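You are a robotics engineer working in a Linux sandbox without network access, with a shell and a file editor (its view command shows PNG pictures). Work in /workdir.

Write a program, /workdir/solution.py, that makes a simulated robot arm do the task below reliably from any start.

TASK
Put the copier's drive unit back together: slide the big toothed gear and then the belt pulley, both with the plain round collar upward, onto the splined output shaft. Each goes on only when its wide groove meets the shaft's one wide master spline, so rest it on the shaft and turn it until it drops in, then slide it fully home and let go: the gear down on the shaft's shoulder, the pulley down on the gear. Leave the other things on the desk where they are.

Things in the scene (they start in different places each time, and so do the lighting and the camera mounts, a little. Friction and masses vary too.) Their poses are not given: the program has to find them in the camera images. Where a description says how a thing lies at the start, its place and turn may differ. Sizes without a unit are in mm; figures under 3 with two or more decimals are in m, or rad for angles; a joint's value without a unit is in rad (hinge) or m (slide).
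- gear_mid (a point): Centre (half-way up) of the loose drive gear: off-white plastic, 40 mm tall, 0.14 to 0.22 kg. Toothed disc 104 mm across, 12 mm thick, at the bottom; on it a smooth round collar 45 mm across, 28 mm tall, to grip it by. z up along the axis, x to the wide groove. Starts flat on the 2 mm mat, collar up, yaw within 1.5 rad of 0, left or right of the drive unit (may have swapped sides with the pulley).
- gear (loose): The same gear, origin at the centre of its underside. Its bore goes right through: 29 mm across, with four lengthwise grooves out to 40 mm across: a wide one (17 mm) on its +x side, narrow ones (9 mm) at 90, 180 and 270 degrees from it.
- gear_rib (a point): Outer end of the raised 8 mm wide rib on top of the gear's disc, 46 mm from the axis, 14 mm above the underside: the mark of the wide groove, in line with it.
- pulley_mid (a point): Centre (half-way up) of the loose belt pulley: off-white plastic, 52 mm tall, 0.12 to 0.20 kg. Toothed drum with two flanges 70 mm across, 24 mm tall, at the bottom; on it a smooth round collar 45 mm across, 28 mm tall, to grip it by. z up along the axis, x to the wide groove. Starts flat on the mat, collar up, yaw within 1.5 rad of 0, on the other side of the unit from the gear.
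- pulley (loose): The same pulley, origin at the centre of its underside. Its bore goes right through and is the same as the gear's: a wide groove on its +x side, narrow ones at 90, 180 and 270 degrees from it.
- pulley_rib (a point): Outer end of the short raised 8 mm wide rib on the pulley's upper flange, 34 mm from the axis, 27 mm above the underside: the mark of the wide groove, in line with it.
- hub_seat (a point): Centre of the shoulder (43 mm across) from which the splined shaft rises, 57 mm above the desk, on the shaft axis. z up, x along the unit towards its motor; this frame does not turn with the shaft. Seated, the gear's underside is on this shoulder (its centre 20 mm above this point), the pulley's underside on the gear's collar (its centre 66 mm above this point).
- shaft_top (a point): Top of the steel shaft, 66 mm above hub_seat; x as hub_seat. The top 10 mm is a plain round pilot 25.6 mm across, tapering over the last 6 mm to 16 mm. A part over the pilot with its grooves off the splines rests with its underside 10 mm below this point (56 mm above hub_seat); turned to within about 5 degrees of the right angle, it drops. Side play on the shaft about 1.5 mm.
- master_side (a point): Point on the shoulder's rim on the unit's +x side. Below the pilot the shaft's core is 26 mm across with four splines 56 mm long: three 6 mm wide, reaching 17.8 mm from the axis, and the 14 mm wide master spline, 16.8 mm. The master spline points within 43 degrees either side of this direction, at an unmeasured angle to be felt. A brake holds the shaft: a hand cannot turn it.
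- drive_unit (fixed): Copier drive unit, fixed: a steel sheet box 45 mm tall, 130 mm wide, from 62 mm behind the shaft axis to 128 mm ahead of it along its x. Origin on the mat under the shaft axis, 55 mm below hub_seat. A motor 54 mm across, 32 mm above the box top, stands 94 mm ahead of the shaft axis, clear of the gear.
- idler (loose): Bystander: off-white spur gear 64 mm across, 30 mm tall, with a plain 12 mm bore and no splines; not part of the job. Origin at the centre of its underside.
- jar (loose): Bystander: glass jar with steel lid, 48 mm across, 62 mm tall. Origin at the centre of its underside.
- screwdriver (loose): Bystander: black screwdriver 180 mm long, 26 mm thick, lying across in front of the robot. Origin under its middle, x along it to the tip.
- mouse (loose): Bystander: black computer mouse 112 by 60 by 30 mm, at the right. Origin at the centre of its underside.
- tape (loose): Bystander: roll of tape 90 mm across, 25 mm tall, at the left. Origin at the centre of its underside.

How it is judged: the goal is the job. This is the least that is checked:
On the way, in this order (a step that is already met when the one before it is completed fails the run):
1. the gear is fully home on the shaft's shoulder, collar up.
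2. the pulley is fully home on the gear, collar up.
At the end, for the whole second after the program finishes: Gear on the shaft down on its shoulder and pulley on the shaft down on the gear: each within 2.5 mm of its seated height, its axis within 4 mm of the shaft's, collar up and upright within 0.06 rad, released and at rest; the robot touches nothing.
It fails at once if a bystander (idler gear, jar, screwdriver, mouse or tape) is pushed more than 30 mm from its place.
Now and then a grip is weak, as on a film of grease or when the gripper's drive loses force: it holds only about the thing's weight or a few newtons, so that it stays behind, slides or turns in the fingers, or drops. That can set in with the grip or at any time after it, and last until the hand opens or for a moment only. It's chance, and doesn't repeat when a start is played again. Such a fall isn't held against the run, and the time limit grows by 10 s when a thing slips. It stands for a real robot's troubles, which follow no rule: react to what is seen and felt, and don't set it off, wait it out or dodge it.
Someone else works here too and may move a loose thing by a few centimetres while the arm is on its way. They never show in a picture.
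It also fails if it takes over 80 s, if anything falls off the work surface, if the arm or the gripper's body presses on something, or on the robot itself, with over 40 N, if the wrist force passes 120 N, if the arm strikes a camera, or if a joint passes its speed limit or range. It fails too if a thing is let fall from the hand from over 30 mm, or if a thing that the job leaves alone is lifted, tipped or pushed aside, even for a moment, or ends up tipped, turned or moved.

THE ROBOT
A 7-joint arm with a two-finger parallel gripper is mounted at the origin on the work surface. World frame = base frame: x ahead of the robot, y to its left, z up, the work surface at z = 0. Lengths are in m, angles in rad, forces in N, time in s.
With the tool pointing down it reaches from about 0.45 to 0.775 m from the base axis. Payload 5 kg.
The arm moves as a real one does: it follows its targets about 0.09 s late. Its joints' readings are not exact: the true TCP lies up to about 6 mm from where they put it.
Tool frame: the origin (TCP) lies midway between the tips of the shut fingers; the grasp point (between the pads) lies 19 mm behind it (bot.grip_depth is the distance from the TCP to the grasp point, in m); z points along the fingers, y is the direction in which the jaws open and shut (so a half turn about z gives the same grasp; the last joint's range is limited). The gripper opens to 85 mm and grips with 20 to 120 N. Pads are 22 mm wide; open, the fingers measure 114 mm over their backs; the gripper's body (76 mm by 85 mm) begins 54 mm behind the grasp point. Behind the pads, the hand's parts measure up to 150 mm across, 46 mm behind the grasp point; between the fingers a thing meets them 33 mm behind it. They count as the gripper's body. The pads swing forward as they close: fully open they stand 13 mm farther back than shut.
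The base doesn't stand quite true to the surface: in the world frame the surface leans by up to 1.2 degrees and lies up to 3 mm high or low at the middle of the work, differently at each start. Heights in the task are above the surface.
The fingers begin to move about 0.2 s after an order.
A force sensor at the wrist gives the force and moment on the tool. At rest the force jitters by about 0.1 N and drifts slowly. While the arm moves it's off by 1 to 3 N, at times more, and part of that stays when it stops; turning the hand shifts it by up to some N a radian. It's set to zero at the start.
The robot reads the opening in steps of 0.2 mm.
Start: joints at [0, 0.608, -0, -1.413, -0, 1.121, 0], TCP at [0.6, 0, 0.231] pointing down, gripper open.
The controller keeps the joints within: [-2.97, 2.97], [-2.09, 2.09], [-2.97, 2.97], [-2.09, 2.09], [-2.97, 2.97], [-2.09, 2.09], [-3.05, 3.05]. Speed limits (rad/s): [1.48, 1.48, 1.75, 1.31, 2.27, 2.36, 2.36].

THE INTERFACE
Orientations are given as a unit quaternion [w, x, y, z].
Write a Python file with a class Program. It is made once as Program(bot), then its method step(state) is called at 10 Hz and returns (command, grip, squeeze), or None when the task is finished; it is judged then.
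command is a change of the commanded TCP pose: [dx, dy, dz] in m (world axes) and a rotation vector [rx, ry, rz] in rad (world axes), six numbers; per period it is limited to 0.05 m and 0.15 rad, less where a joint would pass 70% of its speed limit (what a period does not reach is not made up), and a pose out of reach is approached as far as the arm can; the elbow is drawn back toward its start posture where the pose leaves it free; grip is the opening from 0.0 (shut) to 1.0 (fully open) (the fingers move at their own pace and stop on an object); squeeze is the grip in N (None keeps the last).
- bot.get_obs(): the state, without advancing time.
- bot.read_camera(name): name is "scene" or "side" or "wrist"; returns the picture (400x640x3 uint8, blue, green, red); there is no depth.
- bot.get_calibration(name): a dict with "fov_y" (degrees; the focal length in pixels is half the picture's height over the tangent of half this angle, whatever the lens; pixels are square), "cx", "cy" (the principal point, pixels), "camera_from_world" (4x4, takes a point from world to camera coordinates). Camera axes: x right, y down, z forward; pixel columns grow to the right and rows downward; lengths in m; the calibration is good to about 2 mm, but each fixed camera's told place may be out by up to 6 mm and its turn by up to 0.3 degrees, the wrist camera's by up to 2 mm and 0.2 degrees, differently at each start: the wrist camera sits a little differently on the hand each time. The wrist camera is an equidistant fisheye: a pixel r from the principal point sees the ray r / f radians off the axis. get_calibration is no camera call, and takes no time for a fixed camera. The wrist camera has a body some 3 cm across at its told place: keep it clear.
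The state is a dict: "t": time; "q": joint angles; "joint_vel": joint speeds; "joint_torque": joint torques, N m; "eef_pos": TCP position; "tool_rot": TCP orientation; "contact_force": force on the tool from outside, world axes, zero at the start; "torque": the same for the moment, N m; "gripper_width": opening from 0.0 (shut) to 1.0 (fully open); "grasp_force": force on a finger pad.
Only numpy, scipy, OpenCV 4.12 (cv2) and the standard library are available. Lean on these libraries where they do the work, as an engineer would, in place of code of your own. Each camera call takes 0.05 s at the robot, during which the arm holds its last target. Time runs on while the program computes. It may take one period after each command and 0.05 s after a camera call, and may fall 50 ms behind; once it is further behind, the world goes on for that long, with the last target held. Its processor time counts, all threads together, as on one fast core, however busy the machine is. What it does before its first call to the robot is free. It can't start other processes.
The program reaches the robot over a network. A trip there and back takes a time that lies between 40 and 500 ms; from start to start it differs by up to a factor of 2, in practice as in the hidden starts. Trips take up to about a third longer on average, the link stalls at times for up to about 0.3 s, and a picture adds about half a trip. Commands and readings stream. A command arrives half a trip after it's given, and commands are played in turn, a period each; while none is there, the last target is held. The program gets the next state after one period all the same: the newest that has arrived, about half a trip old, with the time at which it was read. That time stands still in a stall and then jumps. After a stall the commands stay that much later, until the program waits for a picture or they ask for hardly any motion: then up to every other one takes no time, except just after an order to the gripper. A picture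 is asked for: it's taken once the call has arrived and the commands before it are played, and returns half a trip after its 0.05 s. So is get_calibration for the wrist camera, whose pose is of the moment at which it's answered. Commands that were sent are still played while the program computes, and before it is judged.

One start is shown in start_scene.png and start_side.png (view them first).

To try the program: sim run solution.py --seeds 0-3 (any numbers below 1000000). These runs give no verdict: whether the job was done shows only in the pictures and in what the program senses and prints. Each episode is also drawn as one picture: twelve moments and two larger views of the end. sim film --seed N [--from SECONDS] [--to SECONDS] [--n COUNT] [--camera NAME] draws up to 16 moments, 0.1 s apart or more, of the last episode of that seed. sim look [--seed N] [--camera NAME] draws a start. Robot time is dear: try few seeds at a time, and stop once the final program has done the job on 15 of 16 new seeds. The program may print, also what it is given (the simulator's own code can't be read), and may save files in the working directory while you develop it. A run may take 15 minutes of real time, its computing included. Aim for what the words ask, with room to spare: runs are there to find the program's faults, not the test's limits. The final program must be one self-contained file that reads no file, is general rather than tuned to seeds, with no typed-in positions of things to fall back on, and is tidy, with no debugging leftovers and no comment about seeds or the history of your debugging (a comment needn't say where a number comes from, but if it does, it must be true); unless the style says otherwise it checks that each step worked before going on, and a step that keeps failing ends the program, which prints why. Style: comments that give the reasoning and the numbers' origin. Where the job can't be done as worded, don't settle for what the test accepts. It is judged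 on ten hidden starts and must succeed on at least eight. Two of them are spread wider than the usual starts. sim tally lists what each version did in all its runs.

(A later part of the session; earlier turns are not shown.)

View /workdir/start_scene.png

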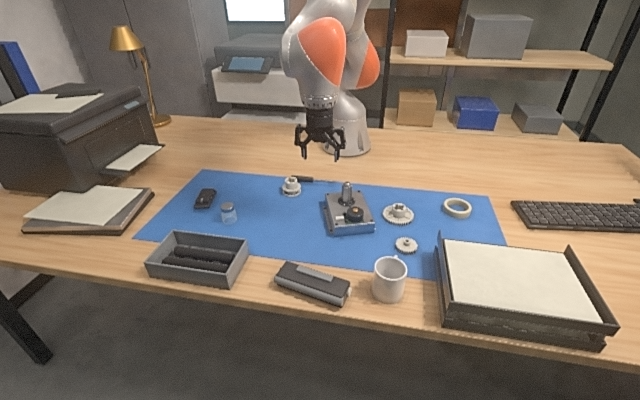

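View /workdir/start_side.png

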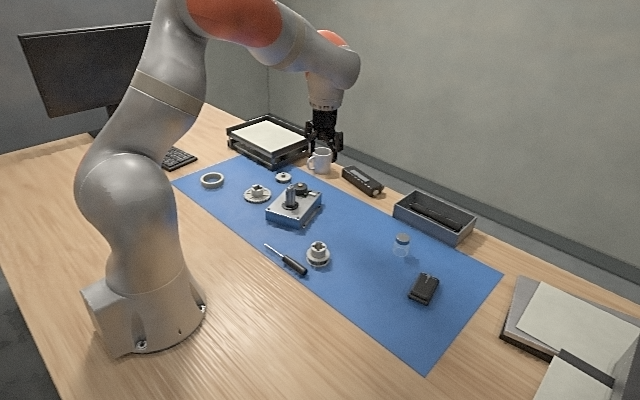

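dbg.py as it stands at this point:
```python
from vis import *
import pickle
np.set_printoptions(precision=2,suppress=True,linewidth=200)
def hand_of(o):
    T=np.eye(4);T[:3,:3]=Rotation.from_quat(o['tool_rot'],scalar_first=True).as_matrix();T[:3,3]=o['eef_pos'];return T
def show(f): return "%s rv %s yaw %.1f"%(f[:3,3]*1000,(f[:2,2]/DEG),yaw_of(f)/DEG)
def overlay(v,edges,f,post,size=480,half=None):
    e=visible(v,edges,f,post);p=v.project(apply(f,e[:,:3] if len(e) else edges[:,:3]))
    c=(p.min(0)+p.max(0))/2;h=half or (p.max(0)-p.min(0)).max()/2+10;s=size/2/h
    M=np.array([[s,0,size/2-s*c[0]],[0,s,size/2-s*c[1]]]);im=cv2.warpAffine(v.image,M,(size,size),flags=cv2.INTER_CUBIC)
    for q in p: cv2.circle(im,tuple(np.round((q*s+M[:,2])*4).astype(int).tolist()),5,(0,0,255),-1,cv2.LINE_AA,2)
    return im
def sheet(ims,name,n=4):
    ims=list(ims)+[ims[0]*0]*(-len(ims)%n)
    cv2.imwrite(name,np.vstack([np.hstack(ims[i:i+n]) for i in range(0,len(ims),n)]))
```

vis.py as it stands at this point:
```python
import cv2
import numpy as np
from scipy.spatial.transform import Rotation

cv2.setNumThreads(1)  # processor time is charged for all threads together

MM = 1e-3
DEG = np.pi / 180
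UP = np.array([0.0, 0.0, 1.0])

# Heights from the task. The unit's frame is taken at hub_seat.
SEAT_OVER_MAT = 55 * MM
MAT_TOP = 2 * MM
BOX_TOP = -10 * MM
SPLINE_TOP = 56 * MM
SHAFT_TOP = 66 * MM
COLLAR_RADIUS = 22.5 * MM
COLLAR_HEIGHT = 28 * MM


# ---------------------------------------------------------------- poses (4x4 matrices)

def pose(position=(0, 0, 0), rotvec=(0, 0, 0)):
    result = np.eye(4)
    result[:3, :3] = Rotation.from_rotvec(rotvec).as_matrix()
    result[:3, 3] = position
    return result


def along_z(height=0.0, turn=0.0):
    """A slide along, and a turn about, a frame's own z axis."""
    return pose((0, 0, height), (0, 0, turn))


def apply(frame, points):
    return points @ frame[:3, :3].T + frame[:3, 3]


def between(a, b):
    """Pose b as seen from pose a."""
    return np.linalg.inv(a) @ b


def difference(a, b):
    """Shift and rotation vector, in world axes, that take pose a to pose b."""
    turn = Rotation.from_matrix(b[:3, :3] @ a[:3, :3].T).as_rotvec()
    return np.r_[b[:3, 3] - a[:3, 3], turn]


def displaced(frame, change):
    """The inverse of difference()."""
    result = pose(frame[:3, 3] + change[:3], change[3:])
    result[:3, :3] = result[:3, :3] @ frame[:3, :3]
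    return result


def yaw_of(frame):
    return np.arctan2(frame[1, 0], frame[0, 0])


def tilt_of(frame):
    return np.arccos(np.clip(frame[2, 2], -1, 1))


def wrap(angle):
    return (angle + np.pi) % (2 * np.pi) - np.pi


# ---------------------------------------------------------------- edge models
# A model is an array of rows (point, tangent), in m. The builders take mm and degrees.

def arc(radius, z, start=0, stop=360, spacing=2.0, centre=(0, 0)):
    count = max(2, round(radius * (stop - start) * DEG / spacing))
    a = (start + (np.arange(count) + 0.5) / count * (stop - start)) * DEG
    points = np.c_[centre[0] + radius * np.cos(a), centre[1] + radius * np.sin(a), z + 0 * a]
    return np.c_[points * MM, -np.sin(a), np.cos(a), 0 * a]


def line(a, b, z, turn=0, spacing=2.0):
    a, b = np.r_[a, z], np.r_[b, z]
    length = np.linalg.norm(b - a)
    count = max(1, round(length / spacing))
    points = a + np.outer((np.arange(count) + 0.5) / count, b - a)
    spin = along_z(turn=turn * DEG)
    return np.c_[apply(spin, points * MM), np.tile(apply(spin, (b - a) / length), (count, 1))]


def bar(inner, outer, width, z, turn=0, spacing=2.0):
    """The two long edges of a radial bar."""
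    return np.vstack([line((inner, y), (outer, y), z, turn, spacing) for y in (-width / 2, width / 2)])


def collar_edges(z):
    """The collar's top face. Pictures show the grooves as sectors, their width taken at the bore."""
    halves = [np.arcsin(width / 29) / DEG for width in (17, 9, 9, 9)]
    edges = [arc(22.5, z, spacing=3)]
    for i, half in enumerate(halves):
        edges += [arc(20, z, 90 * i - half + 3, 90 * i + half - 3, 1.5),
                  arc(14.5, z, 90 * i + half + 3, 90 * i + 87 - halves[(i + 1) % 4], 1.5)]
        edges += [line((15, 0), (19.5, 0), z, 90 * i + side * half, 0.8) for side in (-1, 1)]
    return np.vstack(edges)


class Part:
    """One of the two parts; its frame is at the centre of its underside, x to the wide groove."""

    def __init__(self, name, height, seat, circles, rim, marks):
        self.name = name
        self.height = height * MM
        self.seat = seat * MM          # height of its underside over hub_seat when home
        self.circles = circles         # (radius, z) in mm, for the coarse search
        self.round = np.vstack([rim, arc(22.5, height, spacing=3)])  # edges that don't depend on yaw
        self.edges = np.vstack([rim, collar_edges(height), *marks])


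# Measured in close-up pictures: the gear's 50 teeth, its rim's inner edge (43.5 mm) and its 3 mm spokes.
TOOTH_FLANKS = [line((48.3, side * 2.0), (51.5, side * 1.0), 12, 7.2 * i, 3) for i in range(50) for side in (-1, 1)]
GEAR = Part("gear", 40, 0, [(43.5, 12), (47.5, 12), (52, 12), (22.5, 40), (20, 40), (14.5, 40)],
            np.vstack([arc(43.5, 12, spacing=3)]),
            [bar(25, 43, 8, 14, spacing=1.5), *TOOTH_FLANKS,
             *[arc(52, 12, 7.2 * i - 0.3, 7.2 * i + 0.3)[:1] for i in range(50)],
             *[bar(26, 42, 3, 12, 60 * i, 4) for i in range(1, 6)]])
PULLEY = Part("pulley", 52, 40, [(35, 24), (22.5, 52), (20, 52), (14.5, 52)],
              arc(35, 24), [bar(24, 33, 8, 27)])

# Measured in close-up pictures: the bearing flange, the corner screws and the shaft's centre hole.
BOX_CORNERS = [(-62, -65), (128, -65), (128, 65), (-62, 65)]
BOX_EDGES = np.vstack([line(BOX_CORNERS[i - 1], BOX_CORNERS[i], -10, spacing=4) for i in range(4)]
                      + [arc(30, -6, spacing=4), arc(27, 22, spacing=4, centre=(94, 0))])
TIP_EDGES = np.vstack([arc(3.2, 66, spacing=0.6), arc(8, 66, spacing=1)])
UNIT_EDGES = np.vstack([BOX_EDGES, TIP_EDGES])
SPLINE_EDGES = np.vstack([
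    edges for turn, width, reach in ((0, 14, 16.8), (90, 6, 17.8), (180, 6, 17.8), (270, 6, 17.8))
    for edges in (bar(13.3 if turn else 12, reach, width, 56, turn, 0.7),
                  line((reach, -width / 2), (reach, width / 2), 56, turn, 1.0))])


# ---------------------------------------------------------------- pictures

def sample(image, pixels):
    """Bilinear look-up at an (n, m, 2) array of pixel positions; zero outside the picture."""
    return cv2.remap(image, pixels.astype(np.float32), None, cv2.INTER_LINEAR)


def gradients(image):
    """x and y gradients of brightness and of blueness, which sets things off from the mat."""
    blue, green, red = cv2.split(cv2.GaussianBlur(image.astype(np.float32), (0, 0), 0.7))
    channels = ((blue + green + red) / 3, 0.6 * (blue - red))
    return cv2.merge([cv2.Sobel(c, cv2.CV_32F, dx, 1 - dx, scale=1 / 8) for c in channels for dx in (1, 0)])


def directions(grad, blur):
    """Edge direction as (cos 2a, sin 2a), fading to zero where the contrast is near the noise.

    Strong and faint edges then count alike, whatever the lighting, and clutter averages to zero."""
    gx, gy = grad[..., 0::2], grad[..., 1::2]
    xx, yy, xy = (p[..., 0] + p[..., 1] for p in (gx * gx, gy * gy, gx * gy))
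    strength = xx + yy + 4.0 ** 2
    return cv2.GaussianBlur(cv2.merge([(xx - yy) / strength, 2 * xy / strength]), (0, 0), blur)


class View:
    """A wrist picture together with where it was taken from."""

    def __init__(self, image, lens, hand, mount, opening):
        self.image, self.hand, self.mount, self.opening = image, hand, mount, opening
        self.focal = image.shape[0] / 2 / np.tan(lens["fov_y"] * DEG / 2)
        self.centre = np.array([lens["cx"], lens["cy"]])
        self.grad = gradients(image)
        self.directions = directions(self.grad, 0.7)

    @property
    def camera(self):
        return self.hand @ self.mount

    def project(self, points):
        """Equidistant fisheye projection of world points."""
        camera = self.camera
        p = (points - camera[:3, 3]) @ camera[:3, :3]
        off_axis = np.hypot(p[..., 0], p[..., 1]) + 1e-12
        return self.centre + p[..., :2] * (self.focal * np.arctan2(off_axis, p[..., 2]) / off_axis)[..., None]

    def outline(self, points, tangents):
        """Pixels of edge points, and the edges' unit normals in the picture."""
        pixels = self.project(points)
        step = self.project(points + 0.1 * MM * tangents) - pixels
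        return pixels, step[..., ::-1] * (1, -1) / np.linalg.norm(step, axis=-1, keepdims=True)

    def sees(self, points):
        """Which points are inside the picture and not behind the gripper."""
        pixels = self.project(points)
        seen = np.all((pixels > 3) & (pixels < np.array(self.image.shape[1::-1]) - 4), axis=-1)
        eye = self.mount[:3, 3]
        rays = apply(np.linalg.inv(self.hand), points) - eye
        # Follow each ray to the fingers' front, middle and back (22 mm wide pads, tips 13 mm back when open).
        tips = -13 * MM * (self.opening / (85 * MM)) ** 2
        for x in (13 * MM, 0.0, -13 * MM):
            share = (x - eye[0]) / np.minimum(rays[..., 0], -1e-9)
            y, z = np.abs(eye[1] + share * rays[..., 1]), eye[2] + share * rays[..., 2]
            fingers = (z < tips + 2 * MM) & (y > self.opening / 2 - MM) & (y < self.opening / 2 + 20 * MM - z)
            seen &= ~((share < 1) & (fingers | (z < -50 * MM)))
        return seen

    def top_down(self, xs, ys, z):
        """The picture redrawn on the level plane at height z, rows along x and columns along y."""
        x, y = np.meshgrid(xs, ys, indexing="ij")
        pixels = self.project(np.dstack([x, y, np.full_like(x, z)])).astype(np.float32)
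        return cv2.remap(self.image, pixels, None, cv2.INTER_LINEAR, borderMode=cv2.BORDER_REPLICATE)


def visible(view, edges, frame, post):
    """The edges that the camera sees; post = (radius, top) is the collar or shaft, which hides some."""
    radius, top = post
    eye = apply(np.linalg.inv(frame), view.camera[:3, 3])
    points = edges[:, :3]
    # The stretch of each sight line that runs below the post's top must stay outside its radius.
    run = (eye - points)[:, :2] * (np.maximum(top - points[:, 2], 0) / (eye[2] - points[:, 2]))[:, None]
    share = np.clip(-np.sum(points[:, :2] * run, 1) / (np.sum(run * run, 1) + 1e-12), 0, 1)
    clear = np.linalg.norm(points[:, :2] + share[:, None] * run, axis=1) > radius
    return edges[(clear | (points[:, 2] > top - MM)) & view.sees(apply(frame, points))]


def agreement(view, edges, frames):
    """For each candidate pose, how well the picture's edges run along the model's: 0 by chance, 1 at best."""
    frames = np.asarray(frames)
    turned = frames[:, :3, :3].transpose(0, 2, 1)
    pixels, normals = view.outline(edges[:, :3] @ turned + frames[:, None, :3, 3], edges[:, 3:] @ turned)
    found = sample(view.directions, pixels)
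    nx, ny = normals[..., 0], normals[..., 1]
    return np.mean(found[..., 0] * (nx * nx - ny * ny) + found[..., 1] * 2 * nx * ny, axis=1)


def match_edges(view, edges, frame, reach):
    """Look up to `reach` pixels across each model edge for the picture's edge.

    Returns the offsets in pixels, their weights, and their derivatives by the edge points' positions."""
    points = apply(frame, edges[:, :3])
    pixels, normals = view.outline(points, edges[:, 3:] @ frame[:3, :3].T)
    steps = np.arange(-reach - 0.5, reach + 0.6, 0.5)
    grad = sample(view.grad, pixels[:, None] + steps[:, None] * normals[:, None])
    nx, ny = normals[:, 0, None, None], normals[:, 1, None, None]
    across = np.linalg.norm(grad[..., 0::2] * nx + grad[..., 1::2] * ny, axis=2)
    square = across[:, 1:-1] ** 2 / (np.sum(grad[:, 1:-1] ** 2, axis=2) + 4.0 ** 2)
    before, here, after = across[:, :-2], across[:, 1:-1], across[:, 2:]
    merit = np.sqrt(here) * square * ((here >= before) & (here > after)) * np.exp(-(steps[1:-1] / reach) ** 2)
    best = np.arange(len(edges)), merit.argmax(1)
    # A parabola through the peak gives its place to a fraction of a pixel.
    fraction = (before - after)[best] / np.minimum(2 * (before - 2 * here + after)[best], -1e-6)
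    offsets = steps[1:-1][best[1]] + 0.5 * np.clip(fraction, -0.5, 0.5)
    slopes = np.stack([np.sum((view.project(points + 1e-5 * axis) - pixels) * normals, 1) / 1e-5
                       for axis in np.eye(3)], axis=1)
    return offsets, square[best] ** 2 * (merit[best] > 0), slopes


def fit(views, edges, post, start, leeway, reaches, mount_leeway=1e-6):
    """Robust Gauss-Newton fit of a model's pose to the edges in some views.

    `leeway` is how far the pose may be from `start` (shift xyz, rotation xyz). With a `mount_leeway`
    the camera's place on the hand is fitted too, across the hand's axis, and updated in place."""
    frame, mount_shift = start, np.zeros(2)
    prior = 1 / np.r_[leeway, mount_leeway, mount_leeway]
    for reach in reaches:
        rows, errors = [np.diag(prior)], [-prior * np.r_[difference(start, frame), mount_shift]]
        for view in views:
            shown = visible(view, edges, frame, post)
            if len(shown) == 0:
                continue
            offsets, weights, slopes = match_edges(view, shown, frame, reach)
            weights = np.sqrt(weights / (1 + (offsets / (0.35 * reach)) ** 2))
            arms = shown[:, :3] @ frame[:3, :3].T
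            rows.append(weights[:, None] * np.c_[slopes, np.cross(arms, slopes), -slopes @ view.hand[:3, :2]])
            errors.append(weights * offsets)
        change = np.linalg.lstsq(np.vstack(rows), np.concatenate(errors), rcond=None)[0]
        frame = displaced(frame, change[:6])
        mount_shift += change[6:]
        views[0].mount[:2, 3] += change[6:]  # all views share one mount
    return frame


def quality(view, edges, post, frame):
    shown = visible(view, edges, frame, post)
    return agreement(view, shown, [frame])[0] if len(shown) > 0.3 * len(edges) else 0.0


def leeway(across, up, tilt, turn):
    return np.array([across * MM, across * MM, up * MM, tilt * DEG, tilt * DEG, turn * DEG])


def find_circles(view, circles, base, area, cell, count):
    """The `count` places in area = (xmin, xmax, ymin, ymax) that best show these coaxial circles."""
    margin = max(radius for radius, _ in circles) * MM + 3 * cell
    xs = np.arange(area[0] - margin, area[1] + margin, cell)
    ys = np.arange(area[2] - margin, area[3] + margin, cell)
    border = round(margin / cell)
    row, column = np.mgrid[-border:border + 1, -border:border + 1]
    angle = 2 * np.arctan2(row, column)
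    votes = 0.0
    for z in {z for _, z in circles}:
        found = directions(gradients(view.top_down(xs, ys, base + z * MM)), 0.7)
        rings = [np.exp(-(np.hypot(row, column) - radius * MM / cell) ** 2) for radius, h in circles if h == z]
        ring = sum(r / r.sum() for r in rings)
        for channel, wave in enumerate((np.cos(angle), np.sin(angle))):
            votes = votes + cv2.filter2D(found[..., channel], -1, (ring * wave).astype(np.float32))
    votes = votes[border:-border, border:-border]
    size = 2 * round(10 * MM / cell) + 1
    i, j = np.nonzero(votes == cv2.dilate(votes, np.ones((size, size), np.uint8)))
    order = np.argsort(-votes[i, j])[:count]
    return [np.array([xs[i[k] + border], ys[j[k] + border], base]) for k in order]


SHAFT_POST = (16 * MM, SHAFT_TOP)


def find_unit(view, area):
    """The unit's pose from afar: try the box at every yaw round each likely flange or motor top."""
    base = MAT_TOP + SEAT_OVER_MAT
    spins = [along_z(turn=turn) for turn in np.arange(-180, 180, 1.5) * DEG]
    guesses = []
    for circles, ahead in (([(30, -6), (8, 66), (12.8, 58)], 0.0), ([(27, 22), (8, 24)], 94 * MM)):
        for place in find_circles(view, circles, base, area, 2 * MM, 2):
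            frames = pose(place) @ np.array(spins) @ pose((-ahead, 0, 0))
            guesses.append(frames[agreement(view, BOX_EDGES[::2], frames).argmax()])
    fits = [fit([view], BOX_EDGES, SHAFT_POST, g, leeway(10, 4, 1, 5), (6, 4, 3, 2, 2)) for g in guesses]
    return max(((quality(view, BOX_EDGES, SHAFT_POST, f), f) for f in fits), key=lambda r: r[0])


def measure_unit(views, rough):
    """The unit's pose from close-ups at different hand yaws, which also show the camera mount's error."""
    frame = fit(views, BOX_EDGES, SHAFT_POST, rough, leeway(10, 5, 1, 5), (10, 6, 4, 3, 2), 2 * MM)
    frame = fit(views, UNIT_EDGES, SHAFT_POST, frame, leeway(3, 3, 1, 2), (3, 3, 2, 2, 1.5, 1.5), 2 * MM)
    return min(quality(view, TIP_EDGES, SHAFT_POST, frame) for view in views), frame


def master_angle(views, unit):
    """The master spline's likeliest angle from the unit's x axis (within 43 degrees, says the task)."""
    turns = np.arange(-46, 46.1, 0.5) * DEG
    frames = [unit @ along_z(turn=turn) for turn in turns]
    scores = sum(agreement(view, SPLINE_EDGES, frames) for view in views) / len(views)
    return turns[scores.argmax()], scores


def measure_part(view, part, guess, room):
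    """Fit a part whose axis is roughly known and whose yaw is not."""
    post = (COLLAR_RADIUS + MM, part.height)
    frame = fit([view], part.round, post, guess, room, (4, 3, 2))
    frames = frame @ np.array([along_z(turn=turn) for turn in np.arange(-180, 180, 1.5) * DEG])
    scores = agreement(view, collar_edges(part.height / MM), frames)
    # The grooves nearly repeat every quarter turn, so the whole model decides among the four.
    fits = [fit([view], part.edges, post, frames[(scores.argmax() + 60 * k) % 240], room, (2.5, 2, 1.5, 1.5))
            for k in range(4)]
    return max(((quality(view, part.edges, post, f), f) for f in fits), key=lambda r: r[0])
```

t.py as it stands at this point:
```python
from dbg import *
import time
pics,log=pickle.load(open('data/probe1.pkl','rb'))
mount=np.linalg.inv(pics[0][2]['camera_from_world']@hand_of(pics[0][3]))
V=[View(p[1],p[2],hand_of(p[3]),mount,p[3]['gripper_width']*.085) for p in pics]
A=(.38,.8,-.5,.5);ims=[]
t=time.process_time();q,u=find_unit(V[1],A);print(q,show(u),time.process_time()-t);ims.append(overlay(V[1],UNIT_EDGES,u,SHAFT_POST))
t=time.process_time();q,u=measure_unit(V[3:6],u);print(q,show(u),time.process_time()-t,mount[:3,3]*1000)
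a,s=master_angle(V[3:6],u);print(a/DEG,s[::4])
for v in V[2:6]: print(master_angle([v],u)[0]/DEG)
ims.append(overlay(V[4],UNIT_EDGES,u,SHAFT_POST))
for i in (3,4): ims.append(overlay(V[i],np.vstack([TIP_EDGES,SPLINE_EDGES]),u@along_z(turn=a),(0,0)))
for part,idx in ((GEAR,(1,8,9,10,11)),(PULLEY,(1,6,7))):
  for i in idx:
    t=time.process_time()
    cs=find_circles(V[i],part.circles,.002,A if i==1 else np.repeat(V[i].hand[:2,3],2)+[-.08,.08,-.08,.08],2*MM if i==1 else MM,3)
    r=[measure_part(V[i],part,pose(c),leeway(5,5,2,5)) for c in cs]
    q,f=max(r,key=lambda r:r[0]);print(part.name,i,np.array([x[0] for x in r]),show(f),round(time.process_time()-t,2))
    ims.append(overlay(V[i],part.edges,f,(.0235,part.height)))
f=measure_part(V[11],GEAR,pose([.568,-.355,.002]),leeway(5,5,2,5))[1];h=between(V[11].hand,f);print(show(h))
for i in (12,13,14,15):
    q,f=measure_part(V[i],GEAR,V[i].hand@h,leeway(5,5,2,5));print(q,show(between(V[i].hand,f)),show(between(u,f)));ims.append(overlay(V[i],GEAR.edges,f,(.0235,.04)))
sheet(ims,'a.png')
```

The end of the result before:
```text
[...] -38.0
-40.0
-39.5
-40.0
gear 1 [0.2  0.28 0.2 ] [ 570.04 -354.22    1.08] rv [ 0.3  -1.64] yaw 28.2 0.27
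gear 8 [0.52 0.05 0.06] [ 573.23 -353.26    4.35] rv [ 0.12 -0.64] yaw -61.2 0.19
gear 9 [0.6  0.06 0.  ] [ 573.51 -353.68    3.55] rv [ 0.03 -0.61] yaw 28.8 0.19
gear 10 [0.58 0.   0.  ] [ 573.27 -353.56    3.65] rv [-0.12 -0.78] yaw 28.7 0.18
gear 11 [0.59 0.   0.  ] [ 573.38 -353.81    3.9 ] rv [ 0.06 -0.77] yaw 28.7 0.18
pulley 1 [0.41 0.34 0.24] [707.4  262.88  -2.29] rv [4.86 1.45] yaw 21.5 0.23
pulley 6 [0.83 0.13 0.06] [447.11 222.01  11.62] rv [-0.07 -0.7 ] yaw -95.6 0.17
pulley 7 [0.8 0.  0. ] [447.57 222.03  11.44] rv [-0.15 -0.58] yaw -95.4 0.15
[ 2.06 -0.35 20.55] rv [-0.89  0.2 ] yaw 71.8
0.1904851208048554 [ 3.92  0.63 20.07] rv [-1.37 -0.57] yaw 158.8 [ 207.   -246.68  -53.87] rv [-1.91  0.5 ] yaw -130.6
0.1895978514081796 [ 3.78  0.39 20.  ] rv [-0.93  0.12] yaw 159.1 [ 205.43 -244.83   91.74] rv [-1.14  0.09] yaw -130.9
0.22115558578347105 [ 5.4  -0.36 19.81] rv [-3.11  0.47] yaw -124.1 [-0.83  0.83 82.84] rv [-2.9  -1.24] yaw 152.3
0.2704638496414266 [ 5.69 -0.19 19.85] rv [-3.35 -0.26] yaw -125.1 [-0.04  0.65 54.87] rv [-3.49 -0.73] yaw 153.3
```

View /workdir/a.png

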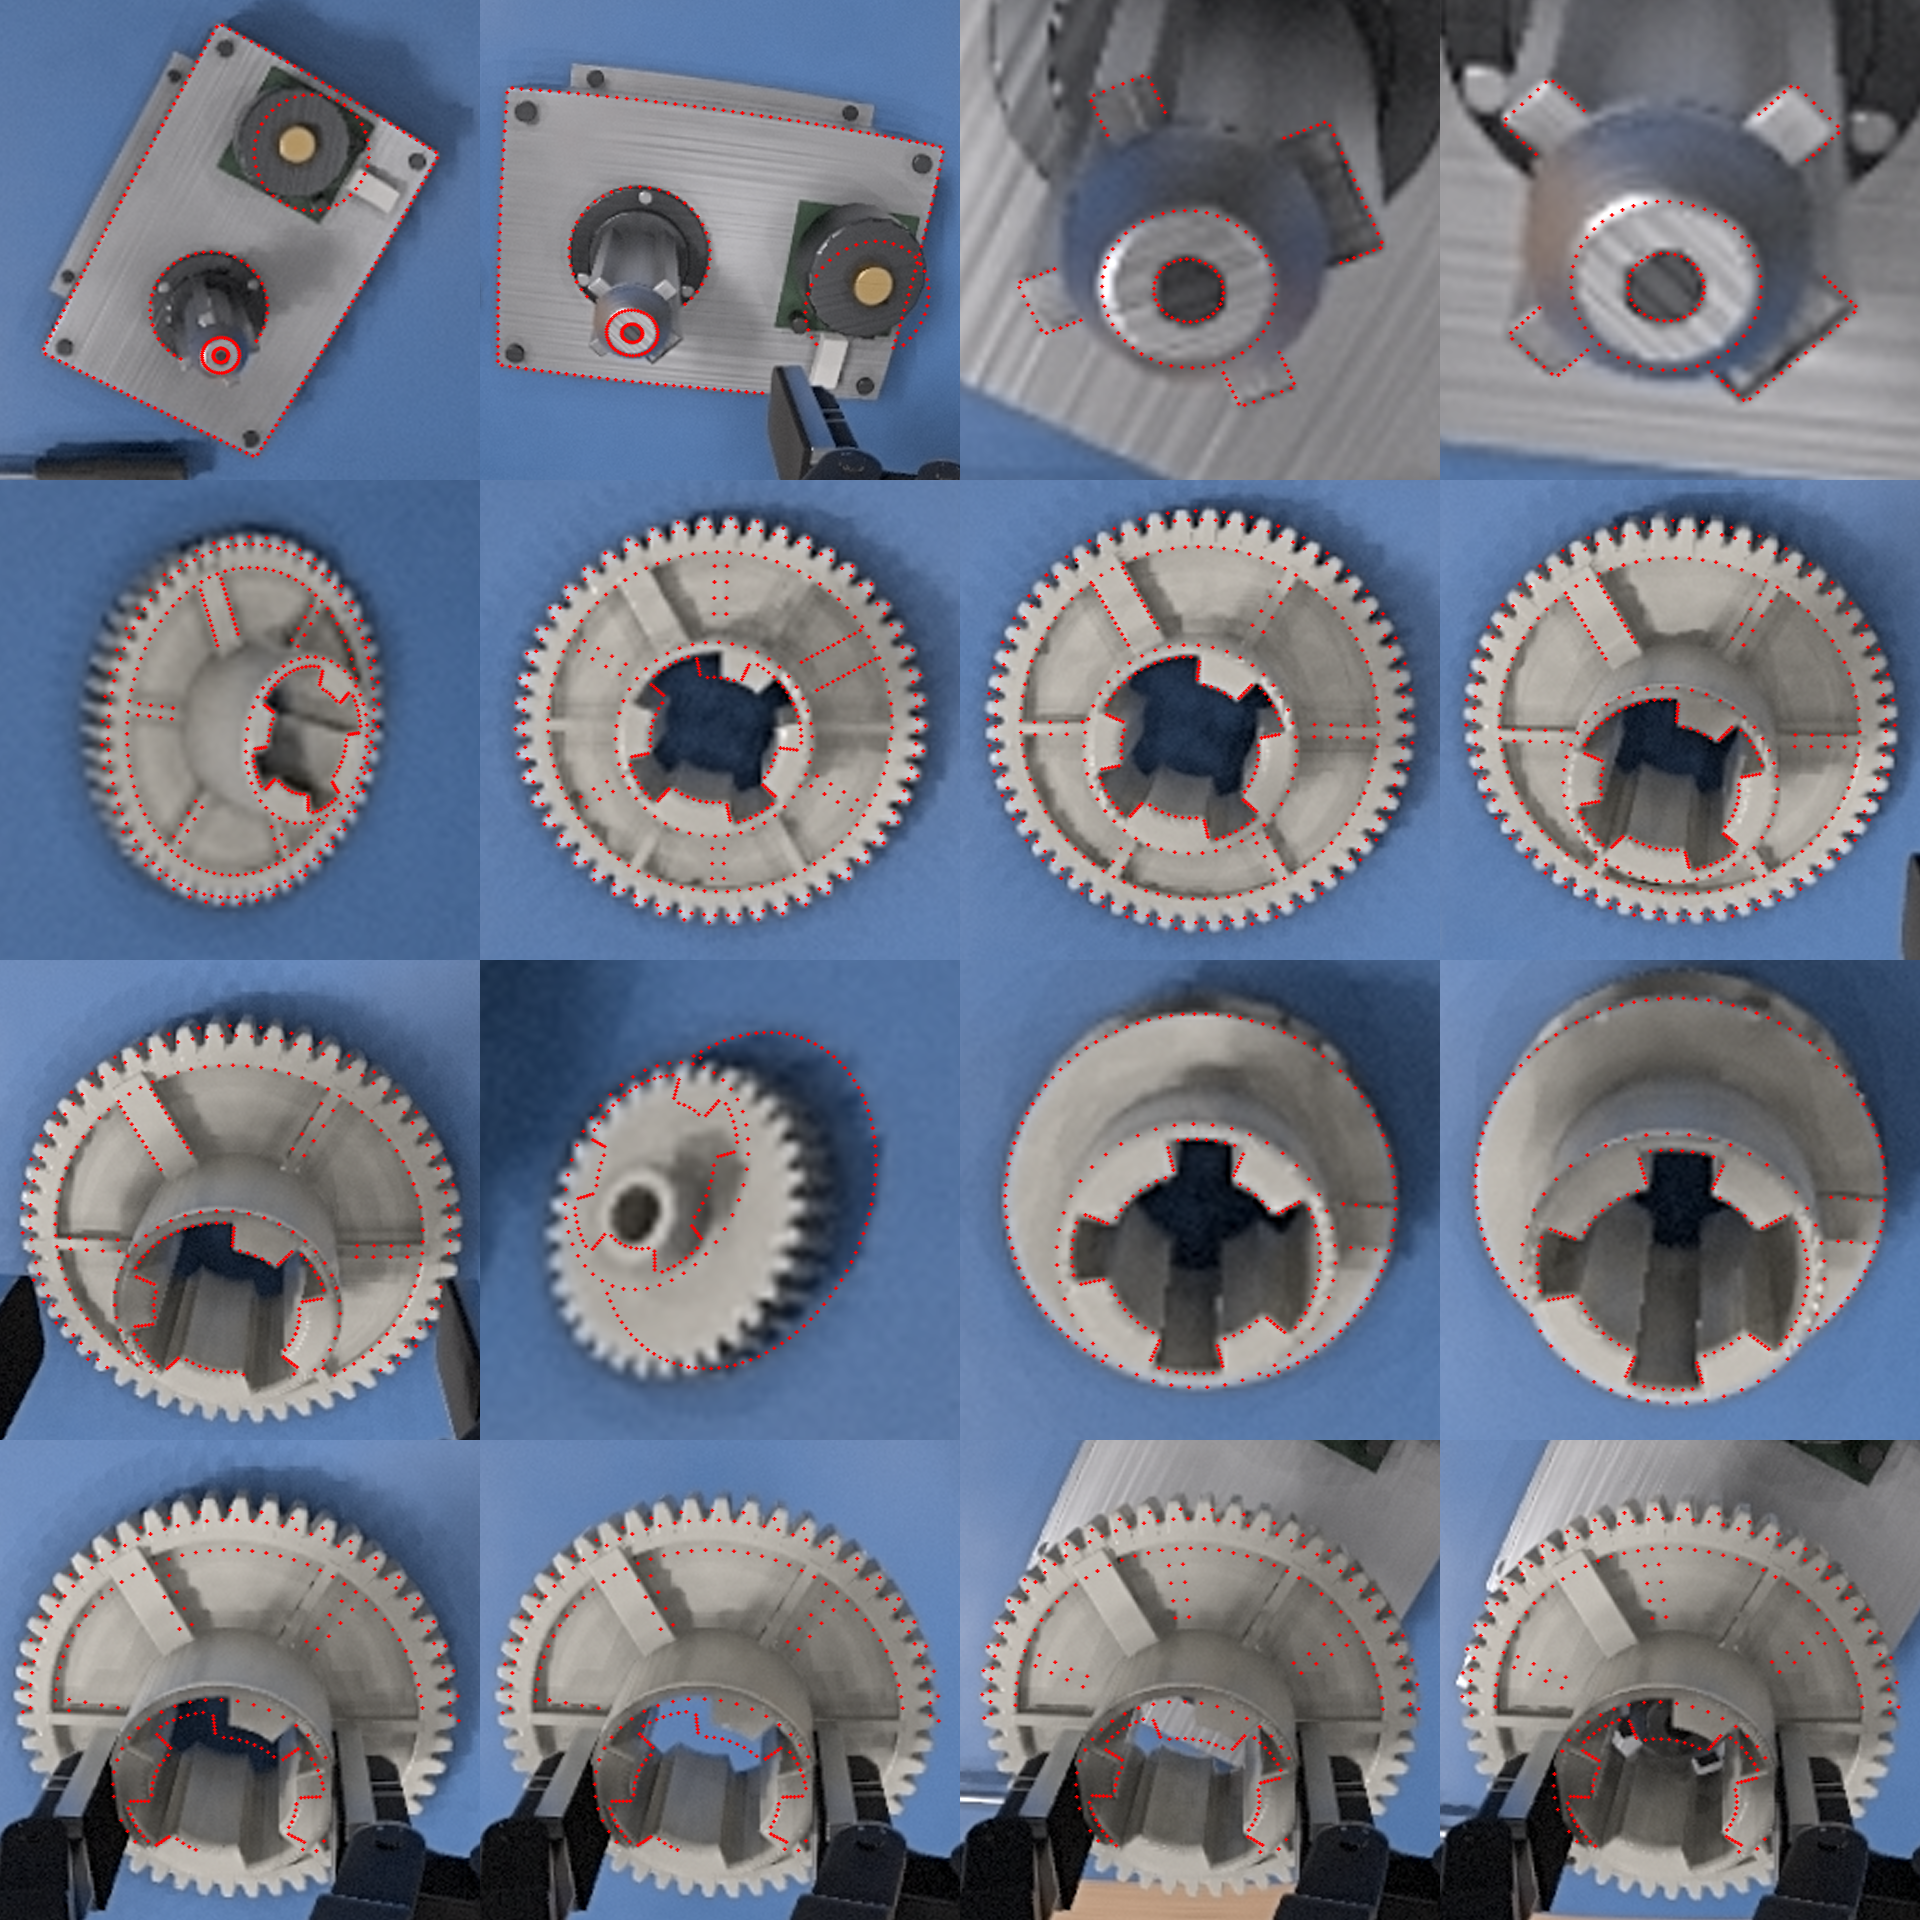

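```bash
cd /workdir; python3 - <<'E'
s=open('vis.py').read()
a=s.index('class Part:');b=s.index('# Measured in close-up pictures: the bearing')
s=s[:a]+'''class Part:
    """One of the two parts; its frame is at the centre of its underside, x to the wide groove."""

    def __init__(self, name, height, seat, circles, body, teeth=()):
        self.name = name
        self.height = height * MM
        self.seat = seat * MM          # height of its underside over hub_seat when home
        self.circles = circles + [(radius, height) for radius in (22.5, 20, 14.5)]  # (radius, z), mm
        self.post = (COLLAR_RADIUS + MM, self.height)
        self.collar = collar_edges(height)
        self.body = np.vstack(body)
        self.plain = np.vstack([self.collar, self.body])
        self.edges = np.vstack([self.plain, *teeth])


# Measured in close-up pictures: the gear's 50 teeth, its rim's inner edge and its 3 mm spokes.
GEAR = Part("gear", 40, 0, [(43.5, 12), (47.5, 12), (52, 12)],
            body=[arc(43.5, 12, spacing=3), bar(25, 43, 8, 14, spacing=1.5),
                  *[bar(26, 42, 3, 12, 60 * i, 4) for i in range(1, 6)]],
            teeth=[line(a, b, 12, 7.2 * i, 3) for i in range(50)
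                   for a, b in (((48.3, -2), (51.5, -1)), ((52, -1), (52, 1)), ((51.5, 1), (48.3, 2)))])
PULLEY = Part("pulley", 52, 40, [(35, 24)], body=[arc(35, 24), bar(24, 33, 8, 27)])

'''+s[b:]
s=s.replace("centre=(94, 0))])","centre=MOTOR)])").replace("BOX_CORNERS = ","MOTOR = (94, 10)\nBOX_CORNERS = ").replace("the corner screws","the motor's sideways offset")
s=s.replace("([(30, -6), (8, 66), (12.8, 58)], 0.0), ([(27, 22), (8, 24)], 94 * MM)","([(30, -6), (8, 66), (12.8, 58)], (0, 0)), ([(27, 22), (8, 24)], MOTOR)").replace("for circles, ahead in","for circles, offset in").replace("pose((-ahead, 0, 0))","pose(-MM * np.r_[offset, 0])")
s=s.replace("""            fingers = (z < tips + 2 * MM) & (y > self.opening / 2 - MM) & (y < self.opening / 2 + 20 * MM - z)
            seen &= ~((share < 1) & (fingers | (z < -50 * MM)))
""","""            beside = (y > self.opening / 2 - MM) & (y < self.opening / 2 + 15 * MM + (tips - z) / 2)
            seen &= ~((share < 1) & (z < tips + 2 * MM) & beside)
""")
a=s.index('def agreement');b=s.index('def match_edges')
s=s[:a]+'''def agreement(view, edges, frames, shifts=((0, 0),)):
    """How well the picture's edges run along the model's, for each candidate pose (rows) and each
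    extra shift in pixels (columns): 0 by chance, about 0.8 for a perfect match."""
    frames = np.asarray(frames)
    turned = frames[:, :3, :3].transpose(0, 2, 1)
    pixels, normals = view.outline(edges[:, :3] @ turned + frames[:, None, :3, 3], edges[:, 3:] @ turned)
    nx, ny = normals[..., 0], normals[..., 1]
    wanted = np.dstack([nx * nx - ny * ny, 2 * nx * ny]).astype(np.float32) / len(edges)
    return np.stack([np.einsum("ijk,ijk->i", sample(view.directions, pixels + shift), wanted)
                     for shift in shifts], axis=1)


'''+s[b:]
s=s.replace("[frame])[0] if","[frame])[0, 0] if").replace("frames) for view in views) / len","frames)[:, 0] for view in views) / len")
a=s.index('def measure_part')
s=s[:a]+'''def measure_part(view, part, guess, room):
    """Fit a part whose axis is known to within a few mm and whose yaw is not; returns (quality, pose)."""
    top = apply(guess, part.height * UP)
    stride = max(1.0, 0.8 * MM * view.focal / np.linalg.norm(top - view.camera[:3, 3]))  # pixels
    shifts = stride * (np.indices((9, 9)).reshape(2, -1).T - 4)
    frames = guess @ SPINS
    scores = agreement(view, part.collar, frames, shifts)
    per_pixel = np.linalg.inv((view.project(top + MM * np.eye(3)[:2]) - view.project(top)).T) * MM
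    fits = []
    # The grooves nearly repeat every quarter turn, so the whole model decides among the four.
    for quarter in range(4):
        turns = (scores.max(1).argmax() + quarter * len(SPINS) // 4 + np.arange(-2, 3)) % len(SPINS)
        turn, shift = np.unravel_index(scores[turns].argmax(), (len(turns), len(shifts)))
        start = pose(np.r_[per_pixel @ shifts[shift], 0]) @ frames[turns[turn]]
        frame = fit([view], part.plain, part.post, start, room, (4, 3, 2))
        fits.append((quality(view, part.plain, part.post, frame), frame))
    frame = fit([view], part.edges, part.post, max(fits, key=lambda r: r[0])[1], room, (2, 1.5, 1.5))
    return quality(view, part.plain, part.post, frame), frame
'''
s=s.replace("SHAFT_POST = (16 * MM, SHAFT_TOP)\n","SHAFT_POST = (16 * MM, SHAFT_TOP)\nSPINS = np.array([along_z(turn=turn) for turn in np.arange(0, 360, 2) * DEG])\n").replace("    spins = [along_z(turn=turn) for turn in np.arange(-180, 180, 1.5) * DEG]\n","").replace("np.array(spins)","SPINS")
open('vis.py','w').write(s)
s=open('t.py').read()
s=s.replace("part.circles,.002","part.circles,.007").replace("pose([.568,-.355,.002])","pose([.573,-.354,.002])")
open('t.py','w').write(s)
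E
python3 t.py
```

View /workdir/a.png

```text
0.8008141 [503.53 -40.78  60.62] rv [ 0.79 -0.15] yaw -28.3 0.27424914700000014
0.72434044 [506.11 -41.38  62.29] rv [ 0.06 -0.74] yaw -28.2 0.0610378869999999 [  83.45   15.07 -142.5 ]
-39.5 [ 0.08  0.18  0.29  0.36  0.31  0.17  0.04 -0.02 -0.04 -0.04 -0.06 -0.06 -0.06 -0.05 -0.04 -0.05 -0.07 -0.08 -0.08 -0.07 -0.07 -0.08 -0.09 -0.1  -0.1  -0.1  -0.09 -0.08 -0.05 -0.04 -0.03 -0.05 -0.08
 -0.1  -0.09 -0.06 -0.04 -0.01  0.02  0.04  0.04  0.03  0.01 -0.03 -0.05 -0.06 -0.03]
-38.0
-40.0
-39.5
-40.0
gear 1 [0.49 0.35 0.28] [ 570.41 -353.53    1.97] rv [-0.15 -1.9 ] yaw 29.9 0.37
gear 8 [0.71 0.1  0.07] [ 573.05 -353.18    3.56] rv [ 0.24 -0.66] yaw 28.8 0.3
gear 9 [0.74 0.04 0.11] [ 573.49 -353.67    3.52] rv [ 0.03 -0.61] yaw 28.8 0.28
gear 10 [0.72 0.09 0.14] [ 573.26 -353.57    3.66] rv [-0.06 -0.73] yaw 28.7 0.27
gear 11 [0.69 0.13 0.15] [ 573.38 -353.82    3.89] rv [ 0.04 -0.81] yaw 28.7 0.29
pulley 1 [0.41 0.32 0.23] [707.18 262.79  -1.48] rv [5.01 0.96] yaw 21.9 0.3
pulley 6 [0.83 0.14 0.1 ] [447.09 222.01  11.59] rv [-0.06 -0.69] yaw -95.6 0.25
pulley 7 [0.8  0.07 0.12] [447.56 222.04  11.45] rv [-0.14 -0.58] yaw -95.4 0.24
[ 5.4  -1.23 20.12] rv [0.04 0.81] yaw -28.7
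0.6356031 [ 5.23 -0.61 20.69] rv [0.21 0.88] yaw -28.7 [ 207.55 -245.01  -54.54] rv [ 0.17 -0.05] yaw 56.9
0.61972594 [ 5.21 -0.61 20.72] rv [0.34 0.94] yaw -28.7 [ 206.18 -243.34   90.98] rv [ 0.36 -0.04] yaw 56.8
0.5723702 [ 5.27 -0.48 20.41] rv [0.28 0.55] yaw -28.8 [-1.    0.84 82.24] rv [0.12 0.27] yaw 56.9
0.6288012 [ 5.1  -0.42 20.22] rv [0.64 0.48] yaw -28.7 [-0.67  0.54 54.5 ] rv [0.37 0.49] yaw 56.8
```

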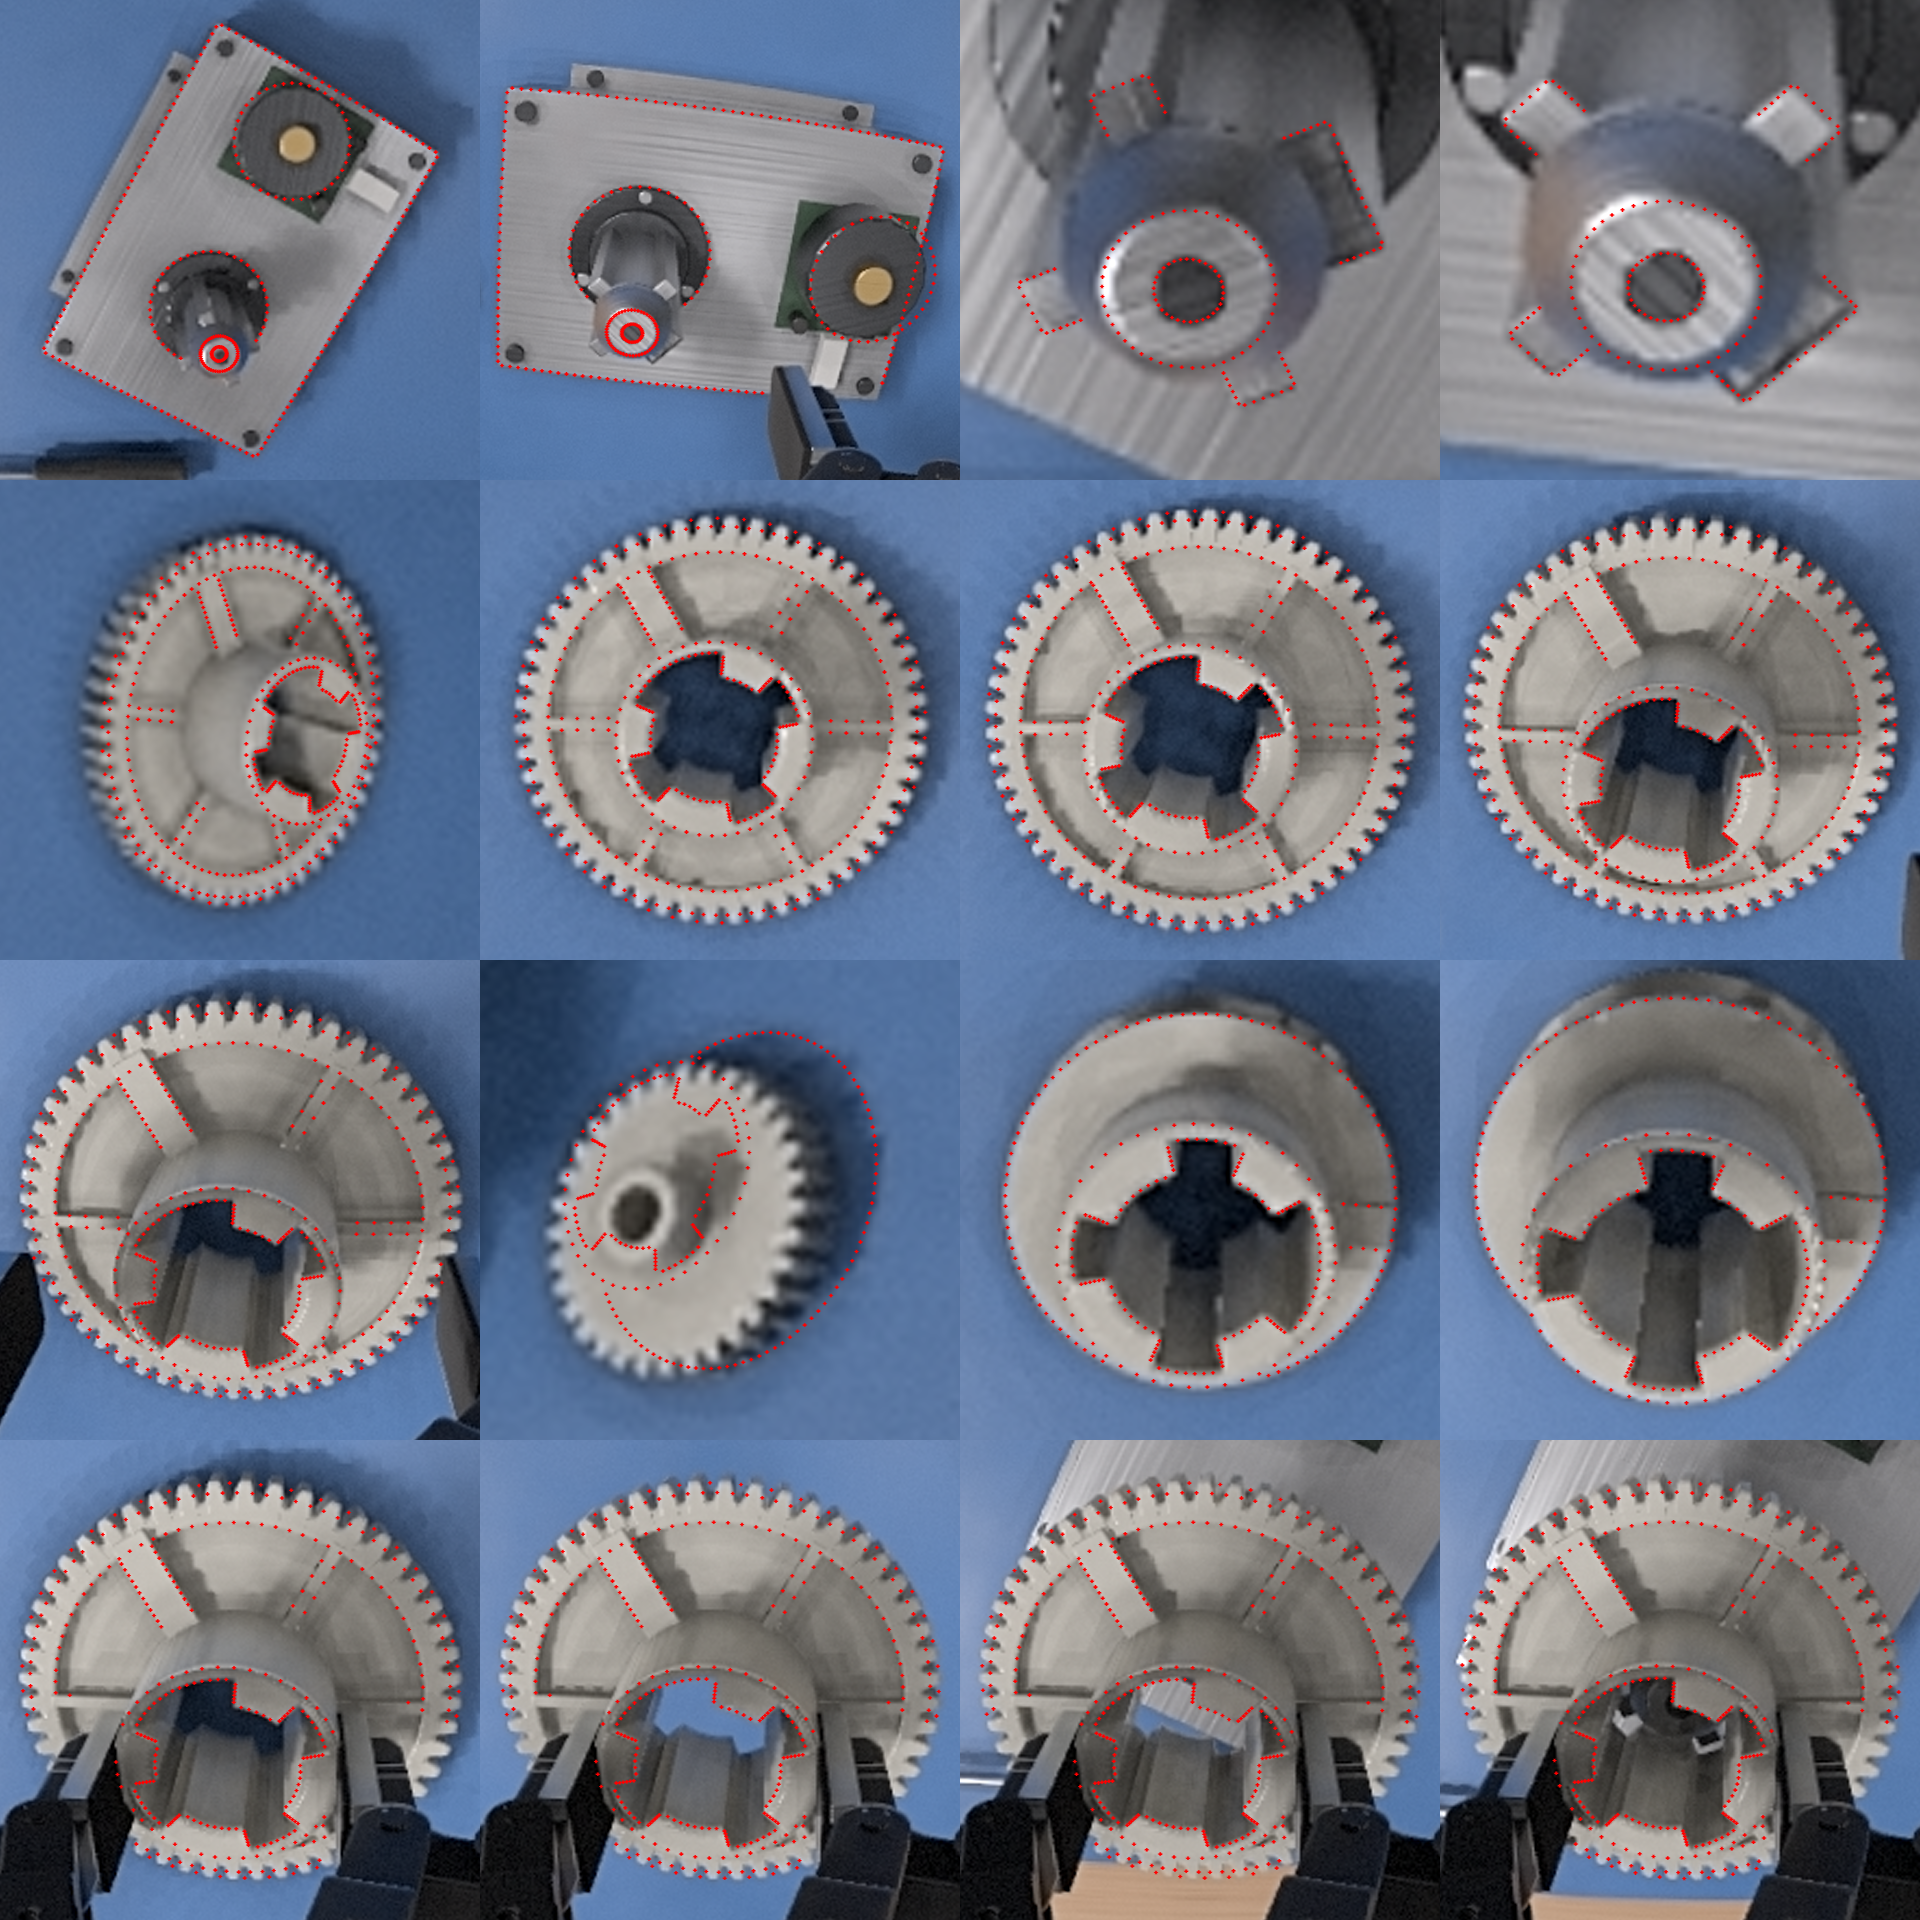

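```bash
cd /workdir; cat > t2.py <<'E'
from dbg import *
from scipy.optimize import least_squares
pics,log=pickle.load(open('data/probe1.pkl','rb'))
mount=np.linalg.inv(pics[0][2]['camera_from_world']@hand_of(pics[0][3]))
V=[View(p[1],p[2],hand_of(p[3]),mount,p[3]['gripper_width']*.085) for p in pics]
A=(.38,.8,-.5,.5)
q,u=find_unit(V[1],A);q,u=measure_unit(V[3:6],u)
G=dict(box=np.vstack([line(BOX_CORNERS[i - 1], BOX_CORNERS[i], -10, spacing=4) for i in range(4)]),fl=arc(30,-6),mot=arc(27,19,centre=MOTOR),hole=arc(3.2,66,spacing=.6),face=arc(8,66,spacing=1),spl=SPLINE_EDGES,cap=arc(8,22,centre=MOTOR))
# per group: x,y,z,grow,tilts
for rep in range(2):
 for k,e in G.items():
  f=u@along_z(turn=-39.5*DEG) if k=='spl' else u
  rows=[];err=[]
  for v in V[2:6]:
    s=visible(v,e,f,SHAFT_POST if k!='spl' else (0,0))
    if not len(s):continue
    o,w,sl=match_edges(v,s,f,3);w=np.sqrt(w/(1+o**2))
    n=np.cross(s[:,3:],UP)@f[:3,:3].T
    rows.append(w[:,None]*np.c_[sl@f[:3,:3],(sl*n).sum(1)]*MM);err.append(w*o)
  x=np.linalg.lstsq(np.vstack(rows),np.concatenate(err),rcond=None)[0];print(k,x)
 break
for c in find_circles(V[1],PULLEY.circles,.007,A,2*MM,8): q,f=measure_part(V[1],PULLEY,pose(c),leeway(5,5,2,5));print(c*1000,q,show(f))
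q,f=measure_part(V[1],PULLEY,pose([.447,.222,.007]),leeway(5,5,2,5));print(q,show(f))
sheet([overlay(V[1],PULLEY.edges,f,PULLEY.post)],'a.png',1)
E
python3 t2.py
```

```text
box [ 0.04 -0.    0.43 -0.14]
fl [-0.1  -0.03 -0.84  0.21]
mot [-0.08 -0.29 -0.59 -0.17]
hole [-0.06 -0.18  0.11  0.25]
face [-0.16  0.09 -0.75 -0.11]
spl [-0.06 -0.13  0.12  0.03]
cap [-0.06 -1.81 -0.21 -0.01]
[707. 257.   7.] 0.40621746 [707.18 262.79  -1.48] rv [5.01 0.96] yaw 21.9
[599. 431.   7.] 0.3236357 [598.57 432.33   5.64] rv [-0.86  0.69] yaw 17.9
[ 705. -299.    7.] 0.23422772 [ 703.74 -299.02    6.07] rv [ 0.6  -1.03] yaw -107.2
[445. 225.   7.] 0.6010258 [445.11 224.91   7.37] rv [0.2  0.13] yaw -95.5
[589. -89.   7.] 0.270431 [589.74 -87.67   5.23] rv [ 4.81 -0.56] yaw -51.9
[589. 469.   7.] 0.4463211 [588.95 465.04  10.16] rv [ 2.56 -1.47] yaw 125.9
[ 571. -345.    7.] 0.35571668 [ 569.08 -339.88    5.15] rv [ 3.25 -2.89] yaw 26.9
[ 569. -481.    7.] 0.30015078 [ 569.62 -482.61    3.28] rv [ 0.92 -1.39] yaw -82.2
0.60088205 [445.1  224.91   7.38] rv [0.21 0.13] yaw -95.5
```

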